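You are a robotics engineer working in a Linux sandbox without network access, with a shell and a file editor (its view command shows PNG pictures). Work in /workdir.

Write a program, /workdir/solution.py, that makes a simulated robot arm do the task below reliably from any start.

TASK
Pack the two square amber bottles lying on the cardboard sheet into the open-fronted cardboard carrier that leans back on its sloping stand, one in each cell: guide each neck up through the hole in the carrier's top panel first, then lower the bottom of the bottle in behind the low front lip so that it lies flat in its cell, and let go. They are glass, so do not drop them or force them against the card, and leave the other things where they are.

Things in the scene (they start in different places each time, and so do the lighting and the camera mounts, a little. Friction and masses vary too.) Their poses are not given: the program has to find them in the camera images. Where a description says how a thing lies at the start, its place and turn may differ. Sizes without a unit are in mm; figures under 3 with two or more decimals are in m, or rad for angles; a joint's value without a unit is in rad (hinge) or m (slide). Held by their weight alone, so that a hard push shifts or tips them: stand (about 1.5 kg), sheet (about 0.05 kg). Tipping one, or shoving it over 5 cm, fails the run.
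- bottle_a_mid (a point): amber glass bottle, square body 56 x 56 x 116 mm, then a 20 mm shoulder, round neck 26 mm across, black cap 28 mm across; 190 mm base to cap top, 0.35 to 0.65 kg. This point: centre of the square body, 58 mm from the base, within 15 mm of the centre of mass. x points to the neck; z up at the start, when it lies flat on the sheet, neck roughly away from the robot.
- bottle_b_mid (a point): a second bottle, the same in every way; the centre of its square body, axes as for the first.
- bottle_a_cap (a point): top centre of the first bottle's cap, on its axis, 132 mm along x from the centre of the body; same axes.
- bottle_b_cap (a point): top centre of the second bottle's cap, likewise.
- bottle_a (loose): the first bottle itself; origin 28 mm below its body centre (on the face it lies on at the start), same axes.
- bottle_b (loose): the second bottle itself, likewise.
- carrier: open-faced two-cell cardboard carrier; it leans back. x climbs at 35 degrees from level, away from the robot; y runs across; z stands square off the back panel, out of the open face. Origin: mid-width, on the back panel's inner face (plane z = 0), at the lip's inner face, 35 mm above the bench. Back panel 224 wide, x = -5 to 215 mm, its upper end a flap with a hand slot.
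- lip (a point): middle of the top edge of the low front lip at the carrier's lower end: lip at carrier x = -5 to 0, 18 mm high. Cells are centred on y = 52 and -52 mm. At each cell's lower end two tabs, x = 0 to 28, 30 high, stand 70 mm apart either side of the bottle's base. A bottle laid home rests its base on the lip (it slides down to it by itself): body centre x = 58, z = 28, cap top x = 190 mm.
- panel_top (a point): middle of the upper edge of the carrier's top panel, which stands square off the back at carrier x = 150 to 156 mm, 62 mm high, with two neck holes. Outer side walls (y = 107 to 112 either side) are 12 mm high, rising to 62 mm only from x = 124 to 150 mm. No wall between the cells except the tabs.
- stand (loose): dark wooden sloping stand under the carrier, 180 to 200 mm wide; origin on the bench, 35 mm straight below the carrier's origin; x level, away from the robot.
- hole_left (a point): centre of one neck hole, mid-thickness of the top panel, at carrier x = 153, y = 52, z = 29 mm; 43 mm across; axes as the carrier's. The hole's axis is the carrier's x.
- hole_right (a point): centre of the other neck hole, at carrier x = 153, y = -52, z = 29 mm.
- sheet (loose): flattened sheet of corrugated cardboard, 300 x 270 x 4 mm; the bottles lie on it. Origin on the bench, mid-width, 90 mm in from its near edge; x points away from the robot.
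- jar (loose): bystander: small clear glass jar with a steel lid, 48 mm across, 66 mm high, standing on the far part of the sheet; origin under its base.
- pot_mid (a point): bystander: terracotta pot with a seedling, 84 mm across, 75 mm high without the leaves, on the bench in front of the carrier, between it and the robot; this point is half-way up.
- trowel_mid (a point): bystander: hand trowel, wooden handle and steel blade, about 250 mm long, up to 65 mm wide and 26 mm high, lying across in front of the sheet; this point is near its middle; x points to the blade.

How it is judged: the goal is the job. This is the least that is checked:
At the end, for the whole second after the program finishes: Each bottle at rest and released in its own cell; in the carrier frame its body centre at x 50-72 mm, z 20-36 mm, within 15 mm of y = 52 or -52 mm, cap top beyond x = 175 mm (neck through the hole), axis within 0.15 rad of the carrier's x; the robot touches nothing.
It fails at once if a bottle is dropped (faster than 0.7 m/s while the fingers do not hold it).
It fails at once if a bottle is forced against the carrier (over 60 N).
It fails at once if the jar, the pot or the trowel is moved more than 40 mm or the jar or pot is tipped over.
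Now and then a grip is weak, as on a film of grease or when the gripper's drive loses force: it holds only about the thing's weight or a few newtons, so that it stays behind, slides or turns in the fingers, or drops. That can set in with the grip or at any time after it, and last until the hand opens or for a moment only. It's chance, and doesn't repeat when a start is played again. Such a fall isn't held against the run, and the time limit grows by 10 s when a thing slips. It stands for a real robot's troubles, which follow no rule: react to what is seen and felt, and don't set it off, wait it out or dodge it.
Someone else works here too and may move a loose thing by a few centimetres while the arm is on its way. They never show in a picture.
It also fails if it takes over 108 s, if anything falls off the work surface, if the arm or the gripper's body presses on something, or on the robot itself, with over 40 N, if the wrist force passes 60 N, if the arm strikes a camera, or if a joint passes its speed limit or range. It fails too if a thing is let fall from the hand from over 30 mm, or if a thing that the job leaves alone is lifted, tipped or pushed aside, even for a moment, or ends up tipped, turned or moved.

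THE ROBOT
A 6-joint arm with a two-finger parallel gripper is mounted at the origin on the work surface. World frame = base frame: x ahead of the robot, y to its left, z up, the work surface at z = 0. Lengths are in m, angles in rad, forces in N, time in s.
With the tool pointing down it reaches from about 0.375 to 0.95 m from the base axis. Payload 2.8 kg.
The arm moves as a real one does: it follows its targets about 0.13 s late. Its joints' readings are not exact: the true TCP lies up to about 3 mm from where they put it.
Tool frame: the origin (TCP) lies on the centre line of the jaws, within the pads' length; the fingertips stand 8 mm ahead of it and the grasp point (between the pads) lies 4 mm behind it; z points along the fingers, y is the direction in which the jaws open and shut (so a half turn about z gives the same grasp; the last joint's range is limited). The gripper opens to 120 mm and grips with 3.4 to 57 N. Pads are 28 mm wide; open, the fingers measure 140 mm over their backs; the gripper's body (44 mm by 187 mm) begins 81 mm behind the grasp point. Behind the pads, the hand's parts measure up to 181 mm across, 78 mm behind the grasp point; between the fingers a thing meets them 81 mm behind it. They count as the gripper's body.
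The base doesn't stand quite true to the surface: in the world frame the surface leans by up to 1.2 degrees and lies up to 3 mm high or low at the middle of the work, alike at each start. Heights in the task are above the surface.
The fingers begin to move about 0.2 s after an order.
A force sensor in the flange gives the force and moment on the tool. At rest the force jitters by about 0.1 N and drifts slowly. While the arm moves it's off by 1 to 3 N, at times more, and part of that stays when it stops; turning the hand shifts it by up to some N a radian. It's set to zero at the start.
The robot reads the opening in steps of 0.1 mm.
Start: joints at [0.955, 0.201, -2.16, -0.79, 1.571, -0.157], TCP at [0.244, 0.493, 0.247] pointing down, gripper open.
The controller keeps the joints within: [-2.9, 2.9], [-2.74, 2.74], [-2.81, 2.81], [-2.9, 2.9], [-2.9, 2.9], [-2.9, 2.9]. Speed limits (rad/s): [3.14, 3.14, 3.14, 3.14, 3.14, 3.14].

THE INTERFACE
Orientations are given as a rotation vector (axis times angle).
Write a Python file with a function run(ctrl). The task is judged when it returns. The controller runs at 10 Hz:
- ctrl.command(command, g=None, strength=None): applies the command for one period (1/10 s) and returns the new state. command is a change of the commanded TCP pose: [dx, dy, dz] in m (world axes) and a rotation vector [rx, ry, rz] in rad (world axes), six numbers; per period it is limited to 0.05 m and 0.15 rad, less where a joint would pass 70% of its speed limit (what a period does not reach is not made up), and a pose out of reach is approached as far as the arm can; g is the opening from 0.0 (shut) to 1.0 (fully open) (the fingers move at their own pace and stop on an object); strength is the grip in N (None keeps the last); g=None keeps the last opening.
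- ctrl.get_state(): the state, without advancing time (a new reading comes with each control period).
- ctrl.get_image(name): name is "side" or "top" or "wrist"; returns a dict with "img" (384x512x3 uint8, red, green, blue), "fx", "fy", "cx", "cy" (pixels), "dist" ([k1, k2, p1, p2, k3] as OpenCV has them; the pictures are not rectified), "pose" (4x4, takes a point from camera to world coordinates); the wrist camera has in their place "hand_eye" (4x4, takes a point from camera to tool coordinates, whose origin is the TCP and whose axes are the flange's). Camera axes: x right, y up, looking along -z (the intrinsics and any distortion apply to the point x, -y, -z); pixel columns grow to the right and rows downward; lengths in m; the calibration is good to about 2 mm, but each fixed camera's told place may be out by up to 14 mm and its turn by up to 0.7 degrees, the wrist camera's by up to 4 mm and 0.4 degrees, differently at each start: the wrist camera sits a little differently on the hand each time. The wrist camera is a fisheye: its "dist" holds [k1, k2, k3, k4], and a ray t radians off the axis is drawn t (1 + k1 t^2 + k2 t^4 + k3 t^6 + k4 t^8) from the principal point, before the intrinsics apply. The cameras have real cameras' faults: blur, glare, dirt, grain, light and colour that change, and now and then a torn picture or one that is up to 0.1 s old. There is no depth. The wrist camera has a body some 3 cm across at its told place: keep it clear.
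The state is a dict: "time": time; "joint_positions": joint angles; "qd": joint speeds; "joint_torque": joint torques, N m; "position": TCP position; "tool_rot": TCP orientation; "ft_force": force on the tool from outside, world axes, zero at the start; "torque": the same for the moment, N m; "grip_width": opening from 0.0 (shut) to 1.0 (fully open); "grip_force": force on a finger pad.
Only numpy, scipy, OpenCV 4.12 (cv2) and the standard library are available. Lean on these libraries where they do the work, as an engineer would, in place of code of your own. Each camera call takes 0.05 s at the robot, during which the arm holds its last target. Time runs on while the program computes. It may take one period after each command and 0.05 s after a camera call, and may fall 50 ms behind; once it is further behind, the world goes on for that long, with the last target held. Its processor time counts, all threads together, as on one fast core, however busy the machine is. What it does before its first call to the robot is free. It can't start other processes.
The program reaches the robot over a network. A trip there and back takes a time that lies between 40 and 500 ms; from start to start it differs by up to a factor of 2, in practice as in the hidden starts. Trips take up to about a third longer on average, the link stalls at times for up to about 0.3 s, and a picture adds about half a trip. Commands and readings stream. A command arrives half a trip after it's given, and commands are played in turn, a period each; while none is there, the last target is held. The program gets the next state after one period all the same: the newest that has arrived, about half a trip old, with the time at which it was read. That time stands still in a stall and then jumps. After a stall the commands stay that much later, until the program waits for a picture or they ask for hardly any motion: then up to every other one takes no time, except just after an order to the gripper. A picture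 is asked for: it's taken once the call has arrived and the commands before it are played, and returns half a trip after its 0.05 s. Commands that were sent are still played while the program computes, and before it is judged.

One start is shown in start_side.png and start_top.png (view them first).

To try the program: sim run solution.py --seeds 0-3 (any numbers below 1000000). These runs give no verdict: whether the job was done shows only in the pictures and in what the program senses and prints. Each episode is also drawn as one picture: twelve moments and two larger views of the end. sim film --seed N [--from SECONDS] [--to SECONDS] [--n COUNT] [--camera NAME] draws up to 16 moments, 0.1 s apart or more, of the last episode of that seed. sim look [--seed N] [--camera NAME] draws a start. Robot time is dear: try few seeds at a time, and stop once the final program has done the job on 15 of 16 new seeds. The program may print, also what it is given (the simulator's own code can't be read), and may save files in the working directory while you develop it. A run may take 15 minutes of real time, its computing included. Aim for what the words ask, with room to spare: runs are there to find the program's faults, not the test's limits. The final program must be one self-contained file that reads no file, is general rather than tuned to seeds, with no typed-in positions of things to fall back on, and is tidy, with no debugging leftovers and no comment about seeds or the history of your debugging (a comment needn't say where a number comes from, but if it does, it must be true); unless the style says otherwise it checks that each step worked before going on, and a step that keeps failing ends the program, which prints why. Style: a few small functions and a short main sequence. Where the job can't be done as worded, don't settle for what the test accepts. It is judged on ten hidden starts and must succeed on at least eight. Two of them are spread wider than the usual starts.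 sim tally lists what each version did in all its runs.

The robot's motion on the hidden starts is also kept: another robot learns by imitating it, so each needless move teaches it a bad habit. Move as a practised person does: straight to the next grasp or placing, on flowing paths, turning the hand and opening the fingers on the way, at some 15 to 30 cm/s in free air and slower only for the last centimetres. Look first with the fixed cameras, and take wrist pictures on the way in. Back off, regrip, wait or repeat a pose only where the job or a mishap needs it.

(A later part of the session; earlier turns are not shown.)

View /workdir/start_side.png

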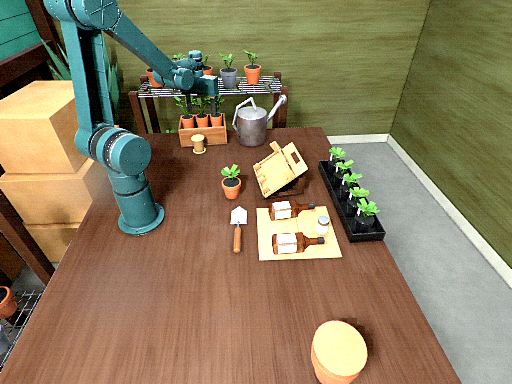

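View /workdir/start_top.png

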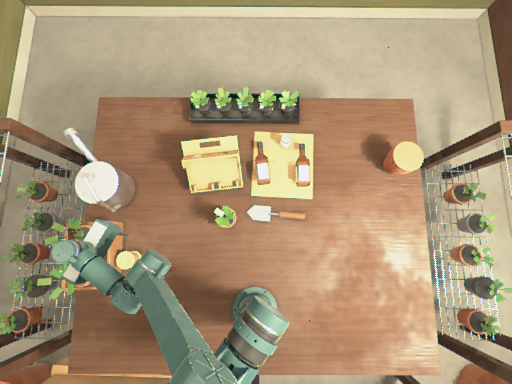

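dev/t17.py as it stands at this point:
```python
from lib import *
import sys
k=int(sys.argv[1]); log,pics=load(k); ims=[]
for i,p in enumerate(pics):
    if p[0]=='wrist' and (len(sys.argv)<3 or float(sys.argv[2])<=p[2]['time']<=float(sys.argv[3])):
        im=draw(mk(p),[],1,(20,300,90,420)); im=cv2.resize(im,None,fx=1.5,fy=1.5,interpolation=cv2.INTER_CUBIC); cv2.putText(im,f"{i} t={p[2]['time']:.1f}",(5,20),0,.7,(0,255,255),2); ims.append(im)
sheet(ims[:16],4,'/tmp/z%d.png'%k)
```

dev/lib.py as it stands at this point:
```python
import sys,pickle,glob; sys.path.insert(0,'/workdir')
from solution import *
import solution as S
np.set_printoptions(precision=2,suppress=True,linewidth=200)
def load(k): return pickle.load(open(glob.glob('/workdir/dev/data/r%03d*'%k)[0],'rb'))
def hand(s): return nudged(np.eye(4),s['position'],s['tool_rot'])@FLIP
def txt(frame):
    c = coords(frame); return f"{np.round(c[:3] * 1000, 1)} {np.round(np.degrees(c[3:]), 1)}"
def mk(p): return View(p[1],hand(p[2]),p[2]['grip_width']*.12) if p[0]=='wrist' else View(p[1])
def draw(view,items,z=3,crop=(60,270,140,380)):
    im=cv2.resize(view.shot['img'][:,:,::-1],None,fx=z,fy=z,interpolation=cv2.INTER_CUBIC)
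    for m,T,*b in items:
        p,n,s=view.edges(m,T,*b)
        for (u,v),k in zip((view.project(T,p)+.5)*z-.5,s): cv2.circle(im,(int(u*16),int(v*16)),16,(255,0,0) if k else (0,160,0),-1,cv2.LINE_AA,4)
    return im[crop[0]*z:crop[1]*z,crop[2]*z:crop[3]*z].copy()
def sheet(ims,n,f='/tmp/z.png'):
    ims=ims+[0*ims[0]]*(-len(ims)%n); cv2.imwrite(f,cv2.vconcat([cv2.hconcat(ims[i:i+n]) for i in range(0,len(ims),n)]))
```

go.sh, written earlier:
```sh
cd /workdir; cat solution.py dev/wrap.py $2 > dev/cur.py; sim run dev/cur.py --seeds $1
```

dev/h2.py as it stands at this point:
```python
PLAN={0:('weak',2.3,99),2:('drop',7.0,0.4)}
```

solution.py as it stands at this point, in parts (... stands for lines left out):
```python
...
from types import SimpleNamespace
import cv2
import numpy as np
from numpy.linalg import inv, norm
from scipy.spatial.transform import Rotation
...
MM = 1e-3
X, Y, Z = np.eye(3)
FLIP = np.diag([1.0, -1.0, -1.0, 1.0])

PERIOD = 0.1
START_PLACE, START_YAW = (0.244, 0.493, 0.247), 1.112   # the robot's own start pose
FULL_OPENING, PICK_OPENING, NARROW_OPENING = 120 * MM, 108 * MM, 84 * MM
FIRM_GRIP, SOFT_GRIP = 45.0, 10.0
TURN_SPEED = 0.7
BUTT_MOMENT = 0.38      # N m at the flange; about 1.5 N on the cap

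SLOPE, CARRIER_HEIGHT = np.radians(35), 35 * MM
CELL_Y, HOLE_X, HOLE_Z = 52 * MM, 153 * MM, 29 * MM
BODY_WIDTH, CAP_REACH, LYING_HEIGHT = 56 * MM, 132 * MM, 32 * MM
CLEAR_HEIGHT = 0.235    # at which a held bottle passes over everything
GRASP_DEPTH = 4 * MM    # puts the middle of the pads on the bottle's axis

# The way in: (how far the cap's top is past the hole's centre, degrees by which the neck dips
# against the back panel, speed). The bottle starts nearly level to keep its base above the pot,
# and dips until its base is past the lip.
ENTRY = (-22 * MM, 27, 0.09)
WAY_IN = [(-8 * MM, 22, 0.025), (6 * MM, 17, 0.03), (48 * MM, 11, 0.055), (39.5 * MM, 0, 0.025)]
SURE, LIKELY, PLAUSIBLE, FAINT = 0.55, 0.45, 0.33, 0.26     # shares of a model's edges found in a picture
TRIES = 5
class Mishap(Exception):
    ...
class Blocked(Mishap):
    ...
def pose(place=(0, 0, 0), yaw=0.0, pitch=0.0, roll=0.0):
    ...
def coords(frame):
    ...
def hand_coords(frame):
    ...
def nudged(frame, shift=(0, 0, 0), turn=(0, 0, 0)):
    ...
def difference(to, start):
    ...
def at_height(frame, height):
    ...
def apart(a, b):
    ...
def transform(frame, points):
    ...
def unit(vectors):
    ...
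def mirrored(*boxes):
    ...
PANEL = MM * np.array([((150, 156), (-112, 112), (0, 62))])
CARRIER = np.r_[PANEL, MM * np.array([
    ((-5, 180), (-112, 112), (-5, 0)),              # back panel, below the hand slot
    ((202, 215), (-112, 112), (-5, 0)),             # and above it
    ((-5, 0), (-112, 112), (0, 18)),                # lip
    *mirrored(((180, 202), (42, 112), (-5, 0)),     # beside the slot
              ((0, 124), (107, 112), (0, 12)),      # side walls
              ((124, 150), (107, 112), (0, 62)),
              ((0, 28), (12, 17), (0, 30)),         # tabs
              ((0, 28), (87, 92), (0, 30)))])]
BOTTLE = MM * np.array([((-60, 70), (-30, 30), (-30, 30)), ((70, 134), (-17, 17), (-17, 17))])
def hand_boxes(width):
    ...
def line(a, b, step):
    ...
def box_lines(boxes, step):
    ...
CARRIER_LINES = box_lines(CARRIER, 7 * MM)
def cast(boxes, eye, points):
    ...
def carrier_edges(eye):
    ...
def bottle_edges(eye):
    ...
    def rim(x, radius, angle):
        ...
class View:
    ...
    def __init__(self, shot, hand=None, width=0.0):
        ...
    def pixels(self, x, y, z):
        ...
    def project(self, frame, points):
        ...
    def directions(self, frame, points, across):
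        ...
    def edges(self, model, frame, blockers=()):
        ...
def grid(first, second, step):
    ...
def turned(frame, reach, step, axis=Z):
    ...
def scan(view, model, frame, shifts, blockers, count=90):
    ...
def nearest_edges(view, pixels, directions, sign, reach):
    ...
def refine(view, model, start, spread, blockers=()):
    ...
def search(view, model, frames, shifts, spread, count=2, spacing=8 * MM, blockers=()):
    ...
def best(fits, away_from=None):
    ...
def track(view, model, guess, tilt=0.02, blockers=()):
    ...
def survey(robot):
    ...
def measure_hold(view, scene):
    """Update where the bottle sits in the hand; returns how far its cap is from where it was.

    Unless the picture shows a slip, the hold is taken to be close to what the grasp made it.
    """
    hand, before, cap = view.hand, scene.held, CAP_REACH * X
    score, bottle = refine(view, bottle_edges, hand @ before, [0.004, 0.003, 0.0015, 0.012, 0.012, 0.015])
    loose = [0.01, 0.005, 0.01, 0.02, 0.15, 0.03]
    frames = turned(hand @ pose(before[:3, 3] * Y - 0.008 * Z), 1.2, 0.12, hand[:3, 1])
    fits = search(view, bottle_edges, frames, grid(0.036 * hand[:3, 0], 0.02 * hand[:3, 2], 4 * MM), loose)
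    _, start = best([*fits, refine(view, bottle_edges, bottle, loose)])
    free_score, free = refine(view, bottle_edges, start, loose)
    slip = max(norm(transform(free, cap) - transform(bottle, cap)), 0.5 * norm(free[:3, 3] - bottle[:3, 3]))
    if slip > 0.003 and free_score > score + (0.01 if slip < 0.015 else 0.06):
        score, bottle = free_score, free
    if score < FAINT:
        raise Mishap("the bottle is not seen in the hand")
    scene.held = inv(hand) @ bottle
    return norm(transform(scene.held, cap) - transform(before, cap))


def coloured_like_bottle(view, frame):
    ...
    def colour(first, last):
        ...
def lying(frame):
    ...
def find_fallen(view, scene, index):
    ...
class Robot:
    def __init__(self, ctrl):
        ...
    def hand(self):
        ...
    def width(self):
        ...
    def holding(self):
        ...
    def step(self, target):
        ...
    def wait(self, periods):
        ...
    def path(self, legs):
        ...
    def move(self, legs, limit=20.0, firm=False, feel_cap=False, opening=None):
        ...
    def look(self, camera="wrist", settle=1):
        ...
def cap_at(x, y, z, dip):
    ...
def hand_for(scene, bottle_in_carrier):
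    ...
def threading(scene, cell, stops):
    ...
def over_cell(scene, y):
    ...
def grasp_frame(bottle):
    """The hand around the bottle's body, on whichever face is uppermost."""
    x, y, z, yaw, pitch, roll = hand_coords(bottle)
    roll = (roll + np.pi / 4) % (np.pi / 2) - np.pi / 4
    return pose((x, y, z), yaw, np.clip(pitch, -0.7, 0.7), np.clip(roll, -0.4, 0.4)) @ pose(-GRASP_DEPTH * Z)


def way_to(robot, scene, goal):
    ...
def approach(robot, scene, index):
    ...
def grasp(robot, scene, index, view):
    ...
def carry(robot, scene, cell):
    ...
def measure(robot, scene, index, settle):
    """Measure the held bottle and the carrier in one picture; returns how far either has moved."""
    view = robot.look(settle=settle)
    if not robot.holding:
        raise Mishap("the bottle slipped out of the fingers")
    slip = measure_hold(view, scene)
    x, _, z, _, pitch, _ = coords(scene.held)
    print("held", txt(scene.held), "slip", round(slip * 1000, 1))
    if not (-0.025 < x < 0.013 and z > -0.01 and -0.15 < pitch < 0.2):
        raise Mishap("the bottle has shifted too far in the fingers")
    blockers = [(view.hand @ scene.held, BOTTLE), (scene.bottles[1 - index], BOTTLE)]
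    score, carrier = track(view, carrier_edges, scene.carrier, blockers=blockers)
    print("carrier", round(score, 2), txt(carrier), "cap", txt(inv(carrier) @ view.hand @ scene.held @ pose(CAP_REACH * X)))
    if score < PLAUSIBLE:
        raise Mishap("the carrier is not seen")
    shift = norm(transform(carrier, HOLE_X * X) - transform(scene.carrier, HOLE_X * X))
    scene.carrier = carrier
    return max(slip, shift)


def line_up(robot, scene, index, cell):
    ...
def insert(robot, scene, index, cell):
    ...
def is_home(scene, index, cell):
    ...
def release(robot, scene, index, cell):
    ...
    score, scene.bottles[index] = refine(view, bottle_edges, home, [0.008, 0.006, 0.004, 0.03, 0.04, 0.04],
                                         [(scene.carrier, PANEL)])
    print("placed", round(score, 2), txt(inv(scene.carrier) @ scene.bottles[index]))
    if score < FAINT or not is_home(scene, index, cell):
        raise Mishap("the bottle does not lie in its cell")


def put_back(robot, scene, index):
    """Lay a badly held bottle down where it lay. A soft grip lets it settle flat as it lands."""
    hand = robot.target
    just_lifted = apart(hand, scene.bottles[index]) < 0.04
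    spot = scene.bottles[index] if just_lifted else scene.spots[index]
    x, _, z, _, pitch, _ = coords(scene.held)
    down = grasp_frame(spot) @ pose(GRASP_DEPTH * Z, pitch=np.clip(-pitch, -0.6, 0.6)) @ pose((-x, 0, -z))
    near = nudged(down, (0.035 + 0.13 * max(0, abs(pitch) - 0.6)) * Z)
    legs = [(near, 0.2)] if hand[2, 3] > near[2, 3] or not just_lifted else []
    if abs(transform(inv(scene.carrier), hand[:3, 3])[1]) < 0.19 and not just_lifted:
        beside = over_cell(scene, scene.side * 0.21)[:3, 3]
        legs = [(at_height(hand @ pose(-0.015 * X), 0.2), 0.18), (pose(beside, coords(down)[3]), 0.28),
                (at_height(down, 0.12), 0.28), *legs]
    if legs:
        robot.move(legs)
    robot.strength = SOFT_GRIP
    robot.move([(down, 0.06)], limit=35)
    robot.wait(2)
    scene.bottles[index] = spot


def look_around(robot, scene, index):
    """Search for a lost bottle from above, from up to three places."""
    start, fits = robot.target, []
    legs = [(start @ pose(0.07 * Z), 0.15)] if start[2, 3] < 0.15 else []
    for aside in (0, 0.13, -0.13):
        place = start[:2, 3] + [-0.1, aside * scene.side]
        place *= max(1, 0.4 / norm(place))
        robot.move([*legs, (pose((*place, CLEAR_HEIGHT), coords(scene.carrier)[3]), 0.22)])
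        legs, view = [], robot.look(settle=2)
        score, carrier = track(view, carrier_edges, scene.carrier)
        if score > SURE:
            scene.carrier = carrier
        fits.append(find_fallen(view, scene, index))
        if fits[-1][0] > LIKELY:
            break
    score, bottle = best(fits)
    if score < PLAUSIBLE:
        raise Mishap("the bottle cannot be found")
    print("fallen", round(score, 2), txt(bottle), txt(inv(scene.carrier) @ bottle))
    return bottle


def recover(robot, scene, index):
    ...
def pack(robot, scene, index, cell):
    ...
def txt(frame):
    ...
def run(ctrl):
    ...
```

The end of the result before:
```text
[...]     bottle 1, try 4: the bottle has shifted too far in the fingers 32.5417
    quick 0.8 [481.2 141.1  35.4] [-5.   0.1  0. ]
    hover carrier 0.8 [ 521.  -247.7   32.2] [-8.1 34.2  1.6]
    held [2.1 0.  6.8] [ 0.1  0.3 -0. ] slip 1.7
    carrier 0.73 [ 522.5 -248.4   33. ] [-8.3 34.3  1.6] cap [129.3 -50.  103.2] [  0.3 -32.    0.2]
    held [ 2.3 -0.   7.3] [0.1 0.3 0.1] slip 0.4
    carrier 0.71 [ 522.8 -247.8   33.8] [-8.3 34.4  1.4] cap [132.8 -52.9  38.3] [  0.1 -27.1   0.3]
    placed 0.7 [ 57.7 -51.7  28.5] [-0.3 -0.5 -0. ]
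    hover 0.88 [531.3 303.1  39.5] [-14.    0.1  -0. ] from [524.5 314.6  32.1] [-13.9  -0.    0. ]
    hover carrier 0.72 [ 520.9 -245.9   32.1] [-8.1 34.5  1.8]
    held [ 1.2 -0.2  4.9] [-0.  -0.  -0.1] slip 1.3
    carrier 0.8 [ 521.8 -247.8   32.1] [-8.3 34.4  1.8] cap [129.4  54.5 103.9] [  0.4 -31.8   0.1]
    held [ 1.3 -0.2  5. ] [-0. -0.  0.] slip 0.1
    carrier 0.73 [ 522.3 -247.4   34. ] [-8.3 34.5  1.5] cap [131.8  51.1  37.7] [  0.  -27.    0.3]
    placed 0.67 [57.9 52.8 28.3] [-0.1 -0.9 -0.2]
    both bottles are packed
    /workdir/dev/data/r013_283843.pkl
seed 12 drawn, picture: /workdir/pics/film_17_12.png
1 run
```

```bash
cd /workdir; sim film --seed 11 --from 7.8 --to 10.1 --n 12 --camera wrist; sim film --seed 12 --from 27.5 --to 32 --n 12 --camera side; cd dev; python3 t17.py 13 8 45; python3 - <<'E'
from lib import *
log,pics=load(13)
for c,g,s in log:
    if 19.5<s['time']<23 or 28.5<s['time']<32: print(round(s['time'],2),(s['position']*1000).round(0),round(s['grip_width']*120,1),round(s['grip_force'],1),s['ft_force'].round(1),s['torque'])
E
```

```text
picture: /workdir/pics/part_0_11.png
picture: /workdir/pics/part_1_12.png
19.8 [ 431. -291.  178.] 55.9 44.9 [ 0.2  2.7 -5.1] [-0.09  0.18  0.03]
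19.89 [ 431. -292.  178.] 56.0 3.4 [ 0.3  2.4 -4.9] [-0.13  0.12  0.03]
19.99 [ 431. -291.  177.] 56.0 3.4 [ 0.3  2.3 -4.6] [-0.11  0.03  0.04]
20.1 [ 431. -291.  174.] 56.0 3.4 [-0.1  3.  -5. ] [-0.05  0.13  0.03]
20.2 [ 433. -293.  171.] 56.0 3.4 [ 0.4  2.5 -4.1] [-0.13  0.22  0.02]
20.29 [ 436. -294.  165.] 56.0 3.4 [-1.3  1.7 -4.4] [-0.11  0.13  0.06]
20.4 [ 441. -295.  157.] 56.0 3.4 [-0.4  2.1 -4.1] [-0.05  0.09  0.05]
20.5 [ 445. -295.  150.] 56.0 3.4 [ 1.1  3.4 -5. ] [-0.12  0.11  0.04]
20.58 [ 450. -296.  143.] 56.0 3.4 [-0.6  2.7 -5.2] [-0.1   0.07  0.06]
20.68 [ 455. -298.  138.] 56.0 3.5 [-2.1  2.2  0.7] [0.04 0.39 0.08]
20.8 [ 462. -300.  132.] 56.1 3.4 [-2.5  1.7  6.7] [0.09 0.46 0.05]
20.9 [ 466. -299.  125.] 56.0 3.4 [-2.7  3.2  6.5] [0.15 0.53 0.06]
21.0 [ 468. -300.  121.] 56.0 3.4 [-2.3  3.4  6.9] [0.13 0.52 0.06]
21.09 [ 469. -300.  119.] 56.0 3.4 [-2.7  2.5  4.2] [0.09 0.47 0.07]
21.19 [ 468. -299.  119.] 56.0 3.4 [-1.8  1.2 -2.1] [-0.25  0.33  0.03]
21.3 [ 465. -296.  124.] 56.0 3.4 [-0.6  3.3 -5.1] [0.01 0.25 0.05]
21.4 [ 461. -295.  132.] 56.0 3.4 [-1.   2.9 -5.3] [-0.08  0.33  0.03]
21.49 [ 458. -294.  139.] 56.0 3.4 [ 0.7  1.6 -6.4] [-0.08  0.31  0.  ]
21.6 [ 454. -292.  147.] 56.0 3.4 [-1.2  2.  -6.3] [0.02 0.12 0.06]
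21.68 [ 450. -291.  153.] 56.0 3.4 [-0.7  0.8 -5.5] [-0.09  0.21  0.02]
21.79 [ 445. -291.  162.] 56.0 3.4 [-1.6  2.1 -4.2] [-0.11  0.08  0.08]
21.89 [ 440. -291.  169.] 56.0 3.4 [ 0.2  2.4 -5.9] [-0.09  0.12  0.01]
22.0 [ 437. -291.  175.] 56.0 3.4 [-0.3  2.4 -4.1] [-0.09 -0.06  0.06]
22.1 [ 434. -291.  177.] 56.0 3.4 [ 0.8  2.9 -5.3] [-0.08  0.11  0.02]
22.19 [ 432. -291.  178.] 55.9 3.4 [-0.6  2.1 -5.4] [-0.09  0.07  0.04]
22.29 [ 429. -291.  180.] 55.9 3.4 [ 0.2  1.9 -6.5] [-0.15  0.05  0.03]
22.39 [ 426. -288.  184.] 55.7 3.4 [ 0.3  2.2 -5.9] [-0.14  0.02  0.02]
22.49 [ 422. -284.  190.] 55.7 3.4 [-1.9 -1.  -5.1] [-0.33  0.19  0.04]
22.6 [ 422. -268.  195.] 54.9 3.2 [-0.1  0.  -4. ] [-0.26  0.14  0.04]
22.69 [ 426. -249.  198.] 20.3 0.0 [-0.4  1.2  1.9] [-0.15 -0.03  0.04]
22.8 [ 429. -221.  196.] 2.1 0.0 [-0.   1.7  1. ] [-0.06  0.01  0.03]
22.9 [ 434. -195.  194.] 0.5 0.0 [0.  1.9 0.2] [-0.08 -0.04  0.06]
28.55 [ 341. -278.   82.] 84.0 0.0 [-0.8  1.8  1.6] [-0.08 -0.03  0.04]
28.66 [ 340. -276.   67.] 84.0 0.0 [-0.2  2.9  1.2] [-0.01  0.02  0.03]
28.75 [ 340. -276.   55.] 84.0 0.0 [0.  2.5 0.6] [-0.07 -0.02  0.05]
28.86 [ 340. -276.   43.] 84.0 0.0 [-0.7  2.6  1.3] [-0.07 -0.02  0.05]
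28.96 [ 340. -276.   34.] 84.0 0.0 [-0.2  2.4  1.1] [-0.07 -0.03  0.05]
29.05 [ 340. -276.   27.] 84.0 0.0 [-1.1  1.6  1.5] [-0.   -0.03  0.05]
29.16 [ 341. -277.   23.] 84.0 0.0 [-0.6  1.5  0.9] [-0.05 -0.04  0.04]
29.31 [ 343. -278.   21.] 84.0 0.0 [-0.5  2.7  1. ] [-0.08 -0.06  0.07]
29.42 [ 343. -278.   21.] 83.7 0.0 [-0.9  2.9  1. ] [-0.1  -0.05  0.08]
29.51 [ 343. -278.   21.] 66.3 0.0 [-1.2  2.4  0.8] [-0.09 -0.06  0.08]
29.62 [ 343. -278.   22.] 55.9 44.8 [-1.2  2.1  2.5] [-0.04  0.15  0.07]
29.71 [ 343. -278.   22.] 55.9 44.8 [-1.4  2.2  1.7] [-0.01  0.14  0.08]
29.81 [ 344. -278.   22.] 55.7 45.0 [-0.4  2.4  0.8] [ 0.07 -0.04  0.04]
29.91 [ 344. -278.   22.] 55.7 45.0 [-0.5  2.3  1.7] [ 0.15 -0.01  0.05]
30.02 [ 344. -278.   22.] 55.7 45.0 [ 0.8  2.4 -4.5] [-0.01 -0.12  0.04]
30.07 [ 343. -278.   22.] 55.7 45.0 [-1.1  2.7 -6.9] [0.01 0.23 0.04]
30.21 [ 343. -278.   32.] 55.7 45.0 [-0.6  2.6 -5.2] [-0.07  0.04  0.06]
30.32 [ 343. -277.   40.] 55.7 45.0 [ 1.2  1.5 -6.1] [-0.11 -0.05  0.02]
30.41 [ 340. -276.   46.] 55.7 45.0 [-0.6  2.1 -5.5] [-0.01  0.1   0.06]
30.52 [ 339. -277.   56.] 55.7 45.0 [-0.2  2.2 -5.7] [-0.05  0.07  0.04]
30.61 [ 337. -276.   65.] 55.7 45.0 [-1.3  2.6 -5.4] [-0.08  0.01  0.07]
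30.72 [ 335. -276.   76.] 55.7 45.0 [-0.3  2.3 -5.9] [-0.04  0.03  0.05]
30.81 [ 334. -275.   86.] 55.7 45.0 [-0.   3.3 -6.7] [-0.05  0.04  0.04]
30.91 [ 333. -275.   99.] 55.7 45.0 [-0.5  2.3 -6.1] [-0.05  0.01  0.07]
31.02 [ 332. -274.  117.] 55.7 45.0 [ 0.4  2.2 -6.3] [-0.14 -0.01  0.04]
31.1 [ 330. -272.  131.] 55.7 45.0 [-0.   2.4 -4.5] [-0.06  0.07  0.04]
31.21 [ 329. -270.  150.] 55.7 45.0 [-0.5  3.4 -4.7] [-0.04  0.08  0.05]
31.31 [ 329. -271.  169.] 55.7 45.0 [ 0.1  2.4 -4.6] [-0.06  0.06  0.04]
31.41 [ 329. -271.  188.] 55.7 45.0 [-1.4  2.2 -3.8] [-0.02  0.13  0.05]
31.42 [ 329. -271.  189.] 55.7 45.0 [-0.5  2.6 -3.8] [-0.03  0.14  0.03]
31.62 [ 338. -276.  219.] 55.7 45.0 [-2.5  2.  -3.5] [-0.07  0.33  0.05]
31.71 [ 351. -278.  228.] 55.7 45.0 [-2.   1.4 -5.8] [0.09 0.32 0.03]
31.81 [ 372. -282.  234.] 55.7 45.0 [ 0.1  0.9 -4.3] [-0.14  0.08  0.05]
31.92 [ 392. -284.  230.] 55.7 45.0 [ 0.   0.3 -4.4] [0.01 0.02 0.06]
```

View /workdir/pics/part_0_11.png

View /tmp/z13.png

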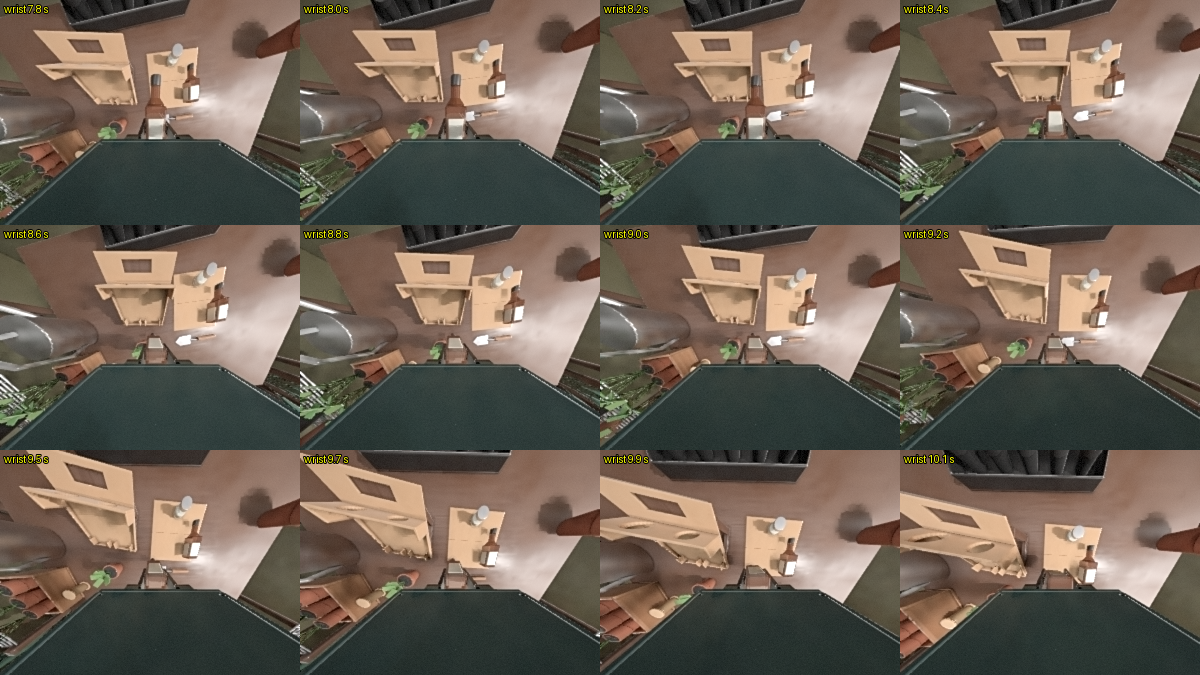

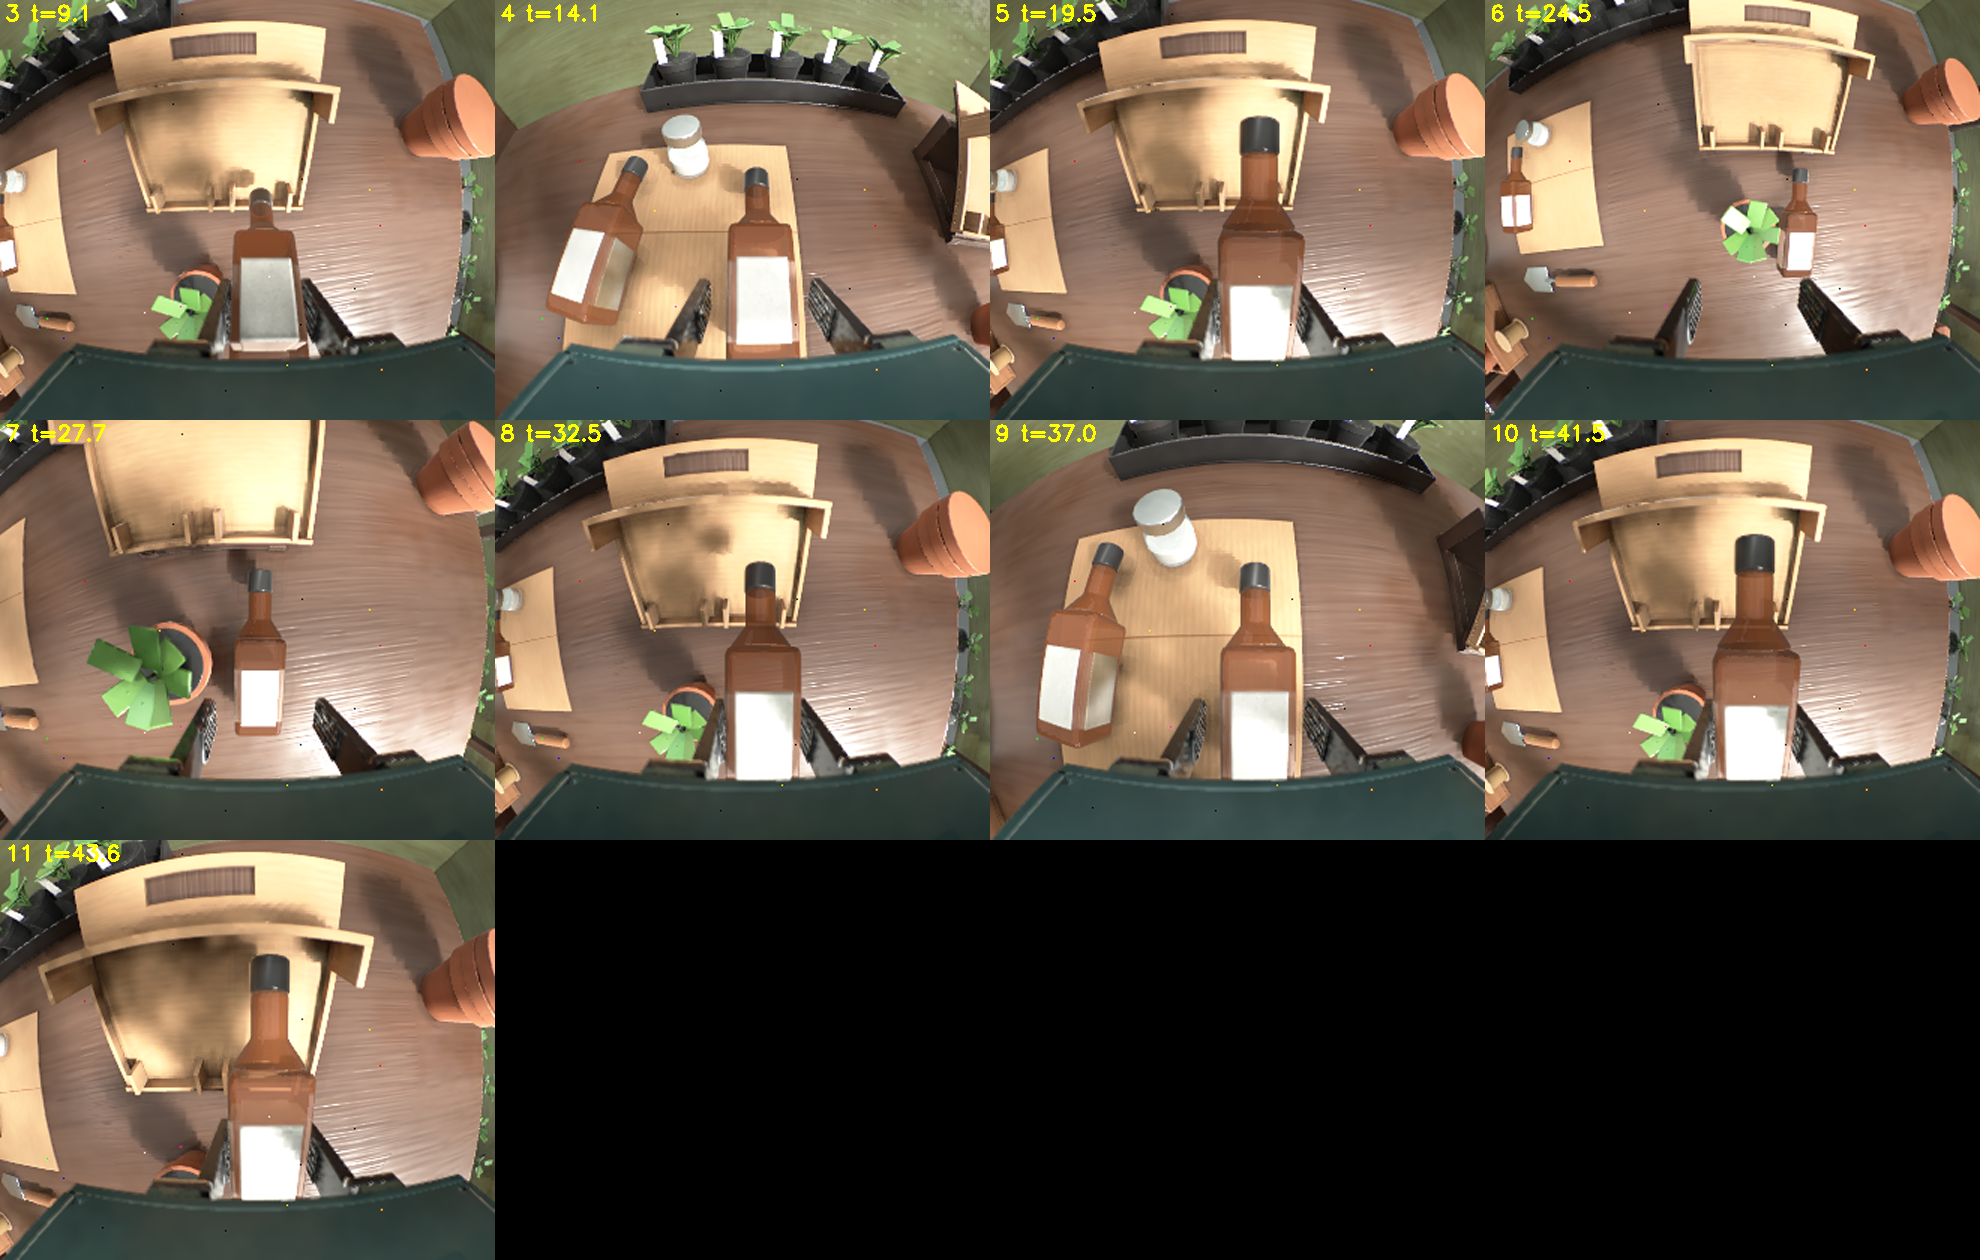

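```bash
cd /workdir; python3 - <<'E'
exec(open('dev/ed.py').read())
rep("GRASP_DEPTH = 4 * MM    # puts the middle of the pads on the bottle's axis","GRASP = MM * np.array([10, 0, -4])      # TCP in the bottle's frame: pads near the centre of mass")
rep("@ pose(-GRASP_DEPTH * Z)","@ pose(GRASP)")
rep("45.0, 10.0","45.0, 8.0")
rep("TRIES = 5","TRIES = 6")
rep("pose(before[:3, 3] * Y - 0.008 * Z)","pose((-GRASP[0], before[1, 3], -0.008))")
rep("-0.025 < x < 0.013","-0.03 < x < 0.01")
between("def put_back(","def look_around",'''def put_back(robot, scene, index):
    """Lay a badly held bottle down where it lay.

    It may hang neck down at any angle, so the hand comes down in an arc about the cap, with a soft
    grip in which the bottle turns flat as it lands.
    """
    hand = robot.target
    just_lifted = norm(difference(hand, scene.bottles[index])[:3]) < 0.07 and hand[2, 2] > 0.99
    spot = scene.bottles[index] if just_lifted else scene.spots[index] @ pose(-0.012 * X)
    down, radius = grasp_frame(spot), CAP_REACH - GRASP[0]
    arc = [down @ pose((radius * (1 - np.cos(angle)), 0, radius * np.sin(angle) - 0.008))
           for angle in np.radians([80, 60, 40, 20])]
    if just_lifted:
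        arc = []
    else:
        legs = [(at_height(arc[0], CLEAR_HEIGHT - 0.02), 0.25), (nudged(arc[0], 0.04 * Z), 0.15)]
        if abs(transform(inv(scene.carrier), hand[:3, 3])[1]) < 0.19:
            beside = at_height(over_cell(scene, scene.side * 0.21), CLEAR_HEIGHT)
            legs = [(at_height(hand @ pose(-0.015 * X), CLEAR_HEIGHT), 0.18), (beside, 0.25), *legs]
        elif hand[2, 3] < 0.18:
            legs = [(at_height(hand, CLEAR_HEIGHT - 0.02), 0.18), *legs]
        robot.move(legs)
    robot.strength = SOFT_GRIP
    robot.move([(frame, 0.09) for frame in arc] + [(down, 0.06)], limit=28)
    robot.wait(2)
    scene.bottles[index] = spot


''')
save()
E
grep -n "GRASP_DEPTH" solution.py; cd dev; echo "PLAN={0:('weak',2.3,99),2:('drop',7.0,0.4)}" > h2.py; echo "PLAN={0:('grease',1.2,99),2:('drop',5.9,0.4)}" > h3.py; cd ..; bash dev/go.sh 11 dev/h2.py; bash dev/go.sh 13 dev/h3.py
```

```text
seed 11: stopped at 43.76 s: the force at the wrist passed 60 N (43.76 s, 3.53 s of it while the program computed)
  peaks (forces smoothed over 0.04 s; joint_speed as a share of its limit): {'wrist_N': 61.19, 'joint_speed': 0.68}
  printed:
    top [474.7 210.3  35.2] [-11.2  35.    0. ]
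    hover 0.79 [495.1 -39.2  29.3] [-0.2  0.1 -0. ] from [480.8 -35.   32. ] [ 0.8 -0.   0. ]
    hover carrier 0.72 [485.8 205.6  37.4] [-11.3  34.1   0.6]
    INJECT weak 8.0
    bottle 1, try 1: the grip has gone weak 8.1917
    quick 0.77 [484.8 -40.8  29.8] [-0.1  0.1 -0.1]
    hover carrier 0.73 [486.1 207.6  37.6] [-11.5  34.1   0.7]
    held [-7.4 -1.3  6.8] [-0.1 -3.9  0.2] slip 8.3
    carrier 0.73 [485.1 208.1  37.6] [-11.3  34.4   0.6] cap [127.5  48.2  93.5] [ -0.3 -36.4   0.1]
    held [-7.5 -1.3  6.7] [-0.  -3.9  0.1] slip 0.2
    carrier 0.69 [486.3 206.8  38.1] [-11.4  34.7   0.9] cap [131.4  53.7  38.7] [  0.  -27.2  -0.3]
    placed 0.66 [59.  51.5 24.6] [ 0.2  0.3 -0.3]
    hover 0.8 [ 475.7 -214.8   25.6] [ 1.9 -0.1 -0. ] from [ 451.4 -205.2   32. ] [ 0.5 -0.   0. ]
    hover carrier 0.73 [486.1 201.3  37.5] [-11.1  34.    0.4]
    held [-7.8 -1.8  5.4] [0.4 0.1 0.2] slip 2.6
    carrier 0.74 [485.4 207.1  36.7] [-11.5  34.5   0.5] cap [134.9 -58.4 101.5] [  0.8 -32.3   0.5]
    held [-7.7 -1.8  5.9] [0.5 0.  0.2] slip 0.3
    carrier 0.7 [486.8 206.7  37. ] [-11.5  34.7   0.7] cap [132.1 -51.2  39.2] [  0.1 -27.3  -0. ]
    INJECT drop 36.5
    bottle 2, try 1: the bottle slipped out of the fingers 37.3667
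    fallen 0.64 [358.3 167.7  44.4] [-8.6 11.4  2.5] [-93.1 -62.5  70.8] [  2.8 -23.    3.7]
    hover 0.59 [359.2 167.2  41.3] [-8.2 12.4  0.9] from [358.3 167.7  44.4] [-8.6 11.4  2.5]
seed 11 drawn, picture: /workdir/pics/film_18_11.png
1 run
seed 13: ran (31.93 s, 1.68 s of it while the program computed)
  peaks (forces smoothed over 0.04 s; joint_speed as a share of its limit): {'wrist_N': 5.25, 'joint_speed': 0.42}
  printed:
    top [492.  -99.   35.3] [-6.2 35.  -0. ]
    hover 0.79 [506.8 153.7  36.9] [-5.6 -0.   0.1] from [521.1 171.2  32. ] [-5.6 -0.   0. ]
    hover carrier 0.74 [ 477.3 -114.2   35.2] [-6.1 35.   1.1]
    INJECT grease 6.6
    held [-8.8 -2.2  3.5] [-0.  -0.3  0. ] slip 2.8
    carrier 0.74 [ 477.  -113.9   34.5] [-6.3 34.7  1. ] cap [129.8 -53.4 101.9] [  0.2 -31.9   0.1]
    held [-8.8 -2.2  3.4] [-0.  -0.3  0. ] slip 0.2
    carrier 0.66 [ 477.4 -112.6   35.2] [-6.3 34.9  0.9] cap [132.4 -53.7  37.8] [  0.1 -27.2   0.1]
    placed 0.66 [ 57.7 -52.   27.1] [-0.3 -0.1 -0. ]
    hover 0.88 [554.6 315.1  40.1] [-15.7   0.    0.2] from [569.7 331.6  32. ] [-15.7  -0.    0. ]
    hover carrier 0.73 [ 478.2 -109.3   37.6] [-6.2 35.6  1.1]
    held [-9.4 -2.3  3.7] [-0.1 -0.2  0. ] slip 2.9
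    carrier 0.77 [ 476.2 -113.7   35.8] [-6.2 34.9  1.2] cap [130.9  54.7 103.7] [ -0.2 -31.3  -0.2]
    held [-9.3 -2.5  3.6] [-0.1 -0.2  0. ] slip 0.2
    carrier 0.7 [ 477.3 -112.3   36. ] [-6.2 35.   1.2] cap [131.9  50.   39.1] [  0.1 -27.2   0.1]
    placed 0.61 [57.5 52.4 26.9] [-0.1 -0.7 -0.4]
    both bottles are packed
    /workdir/dev/data/r014_303923.pkl
seed 13 drawn, picture: /workdir/pics/film_19_13.png
1 run
```

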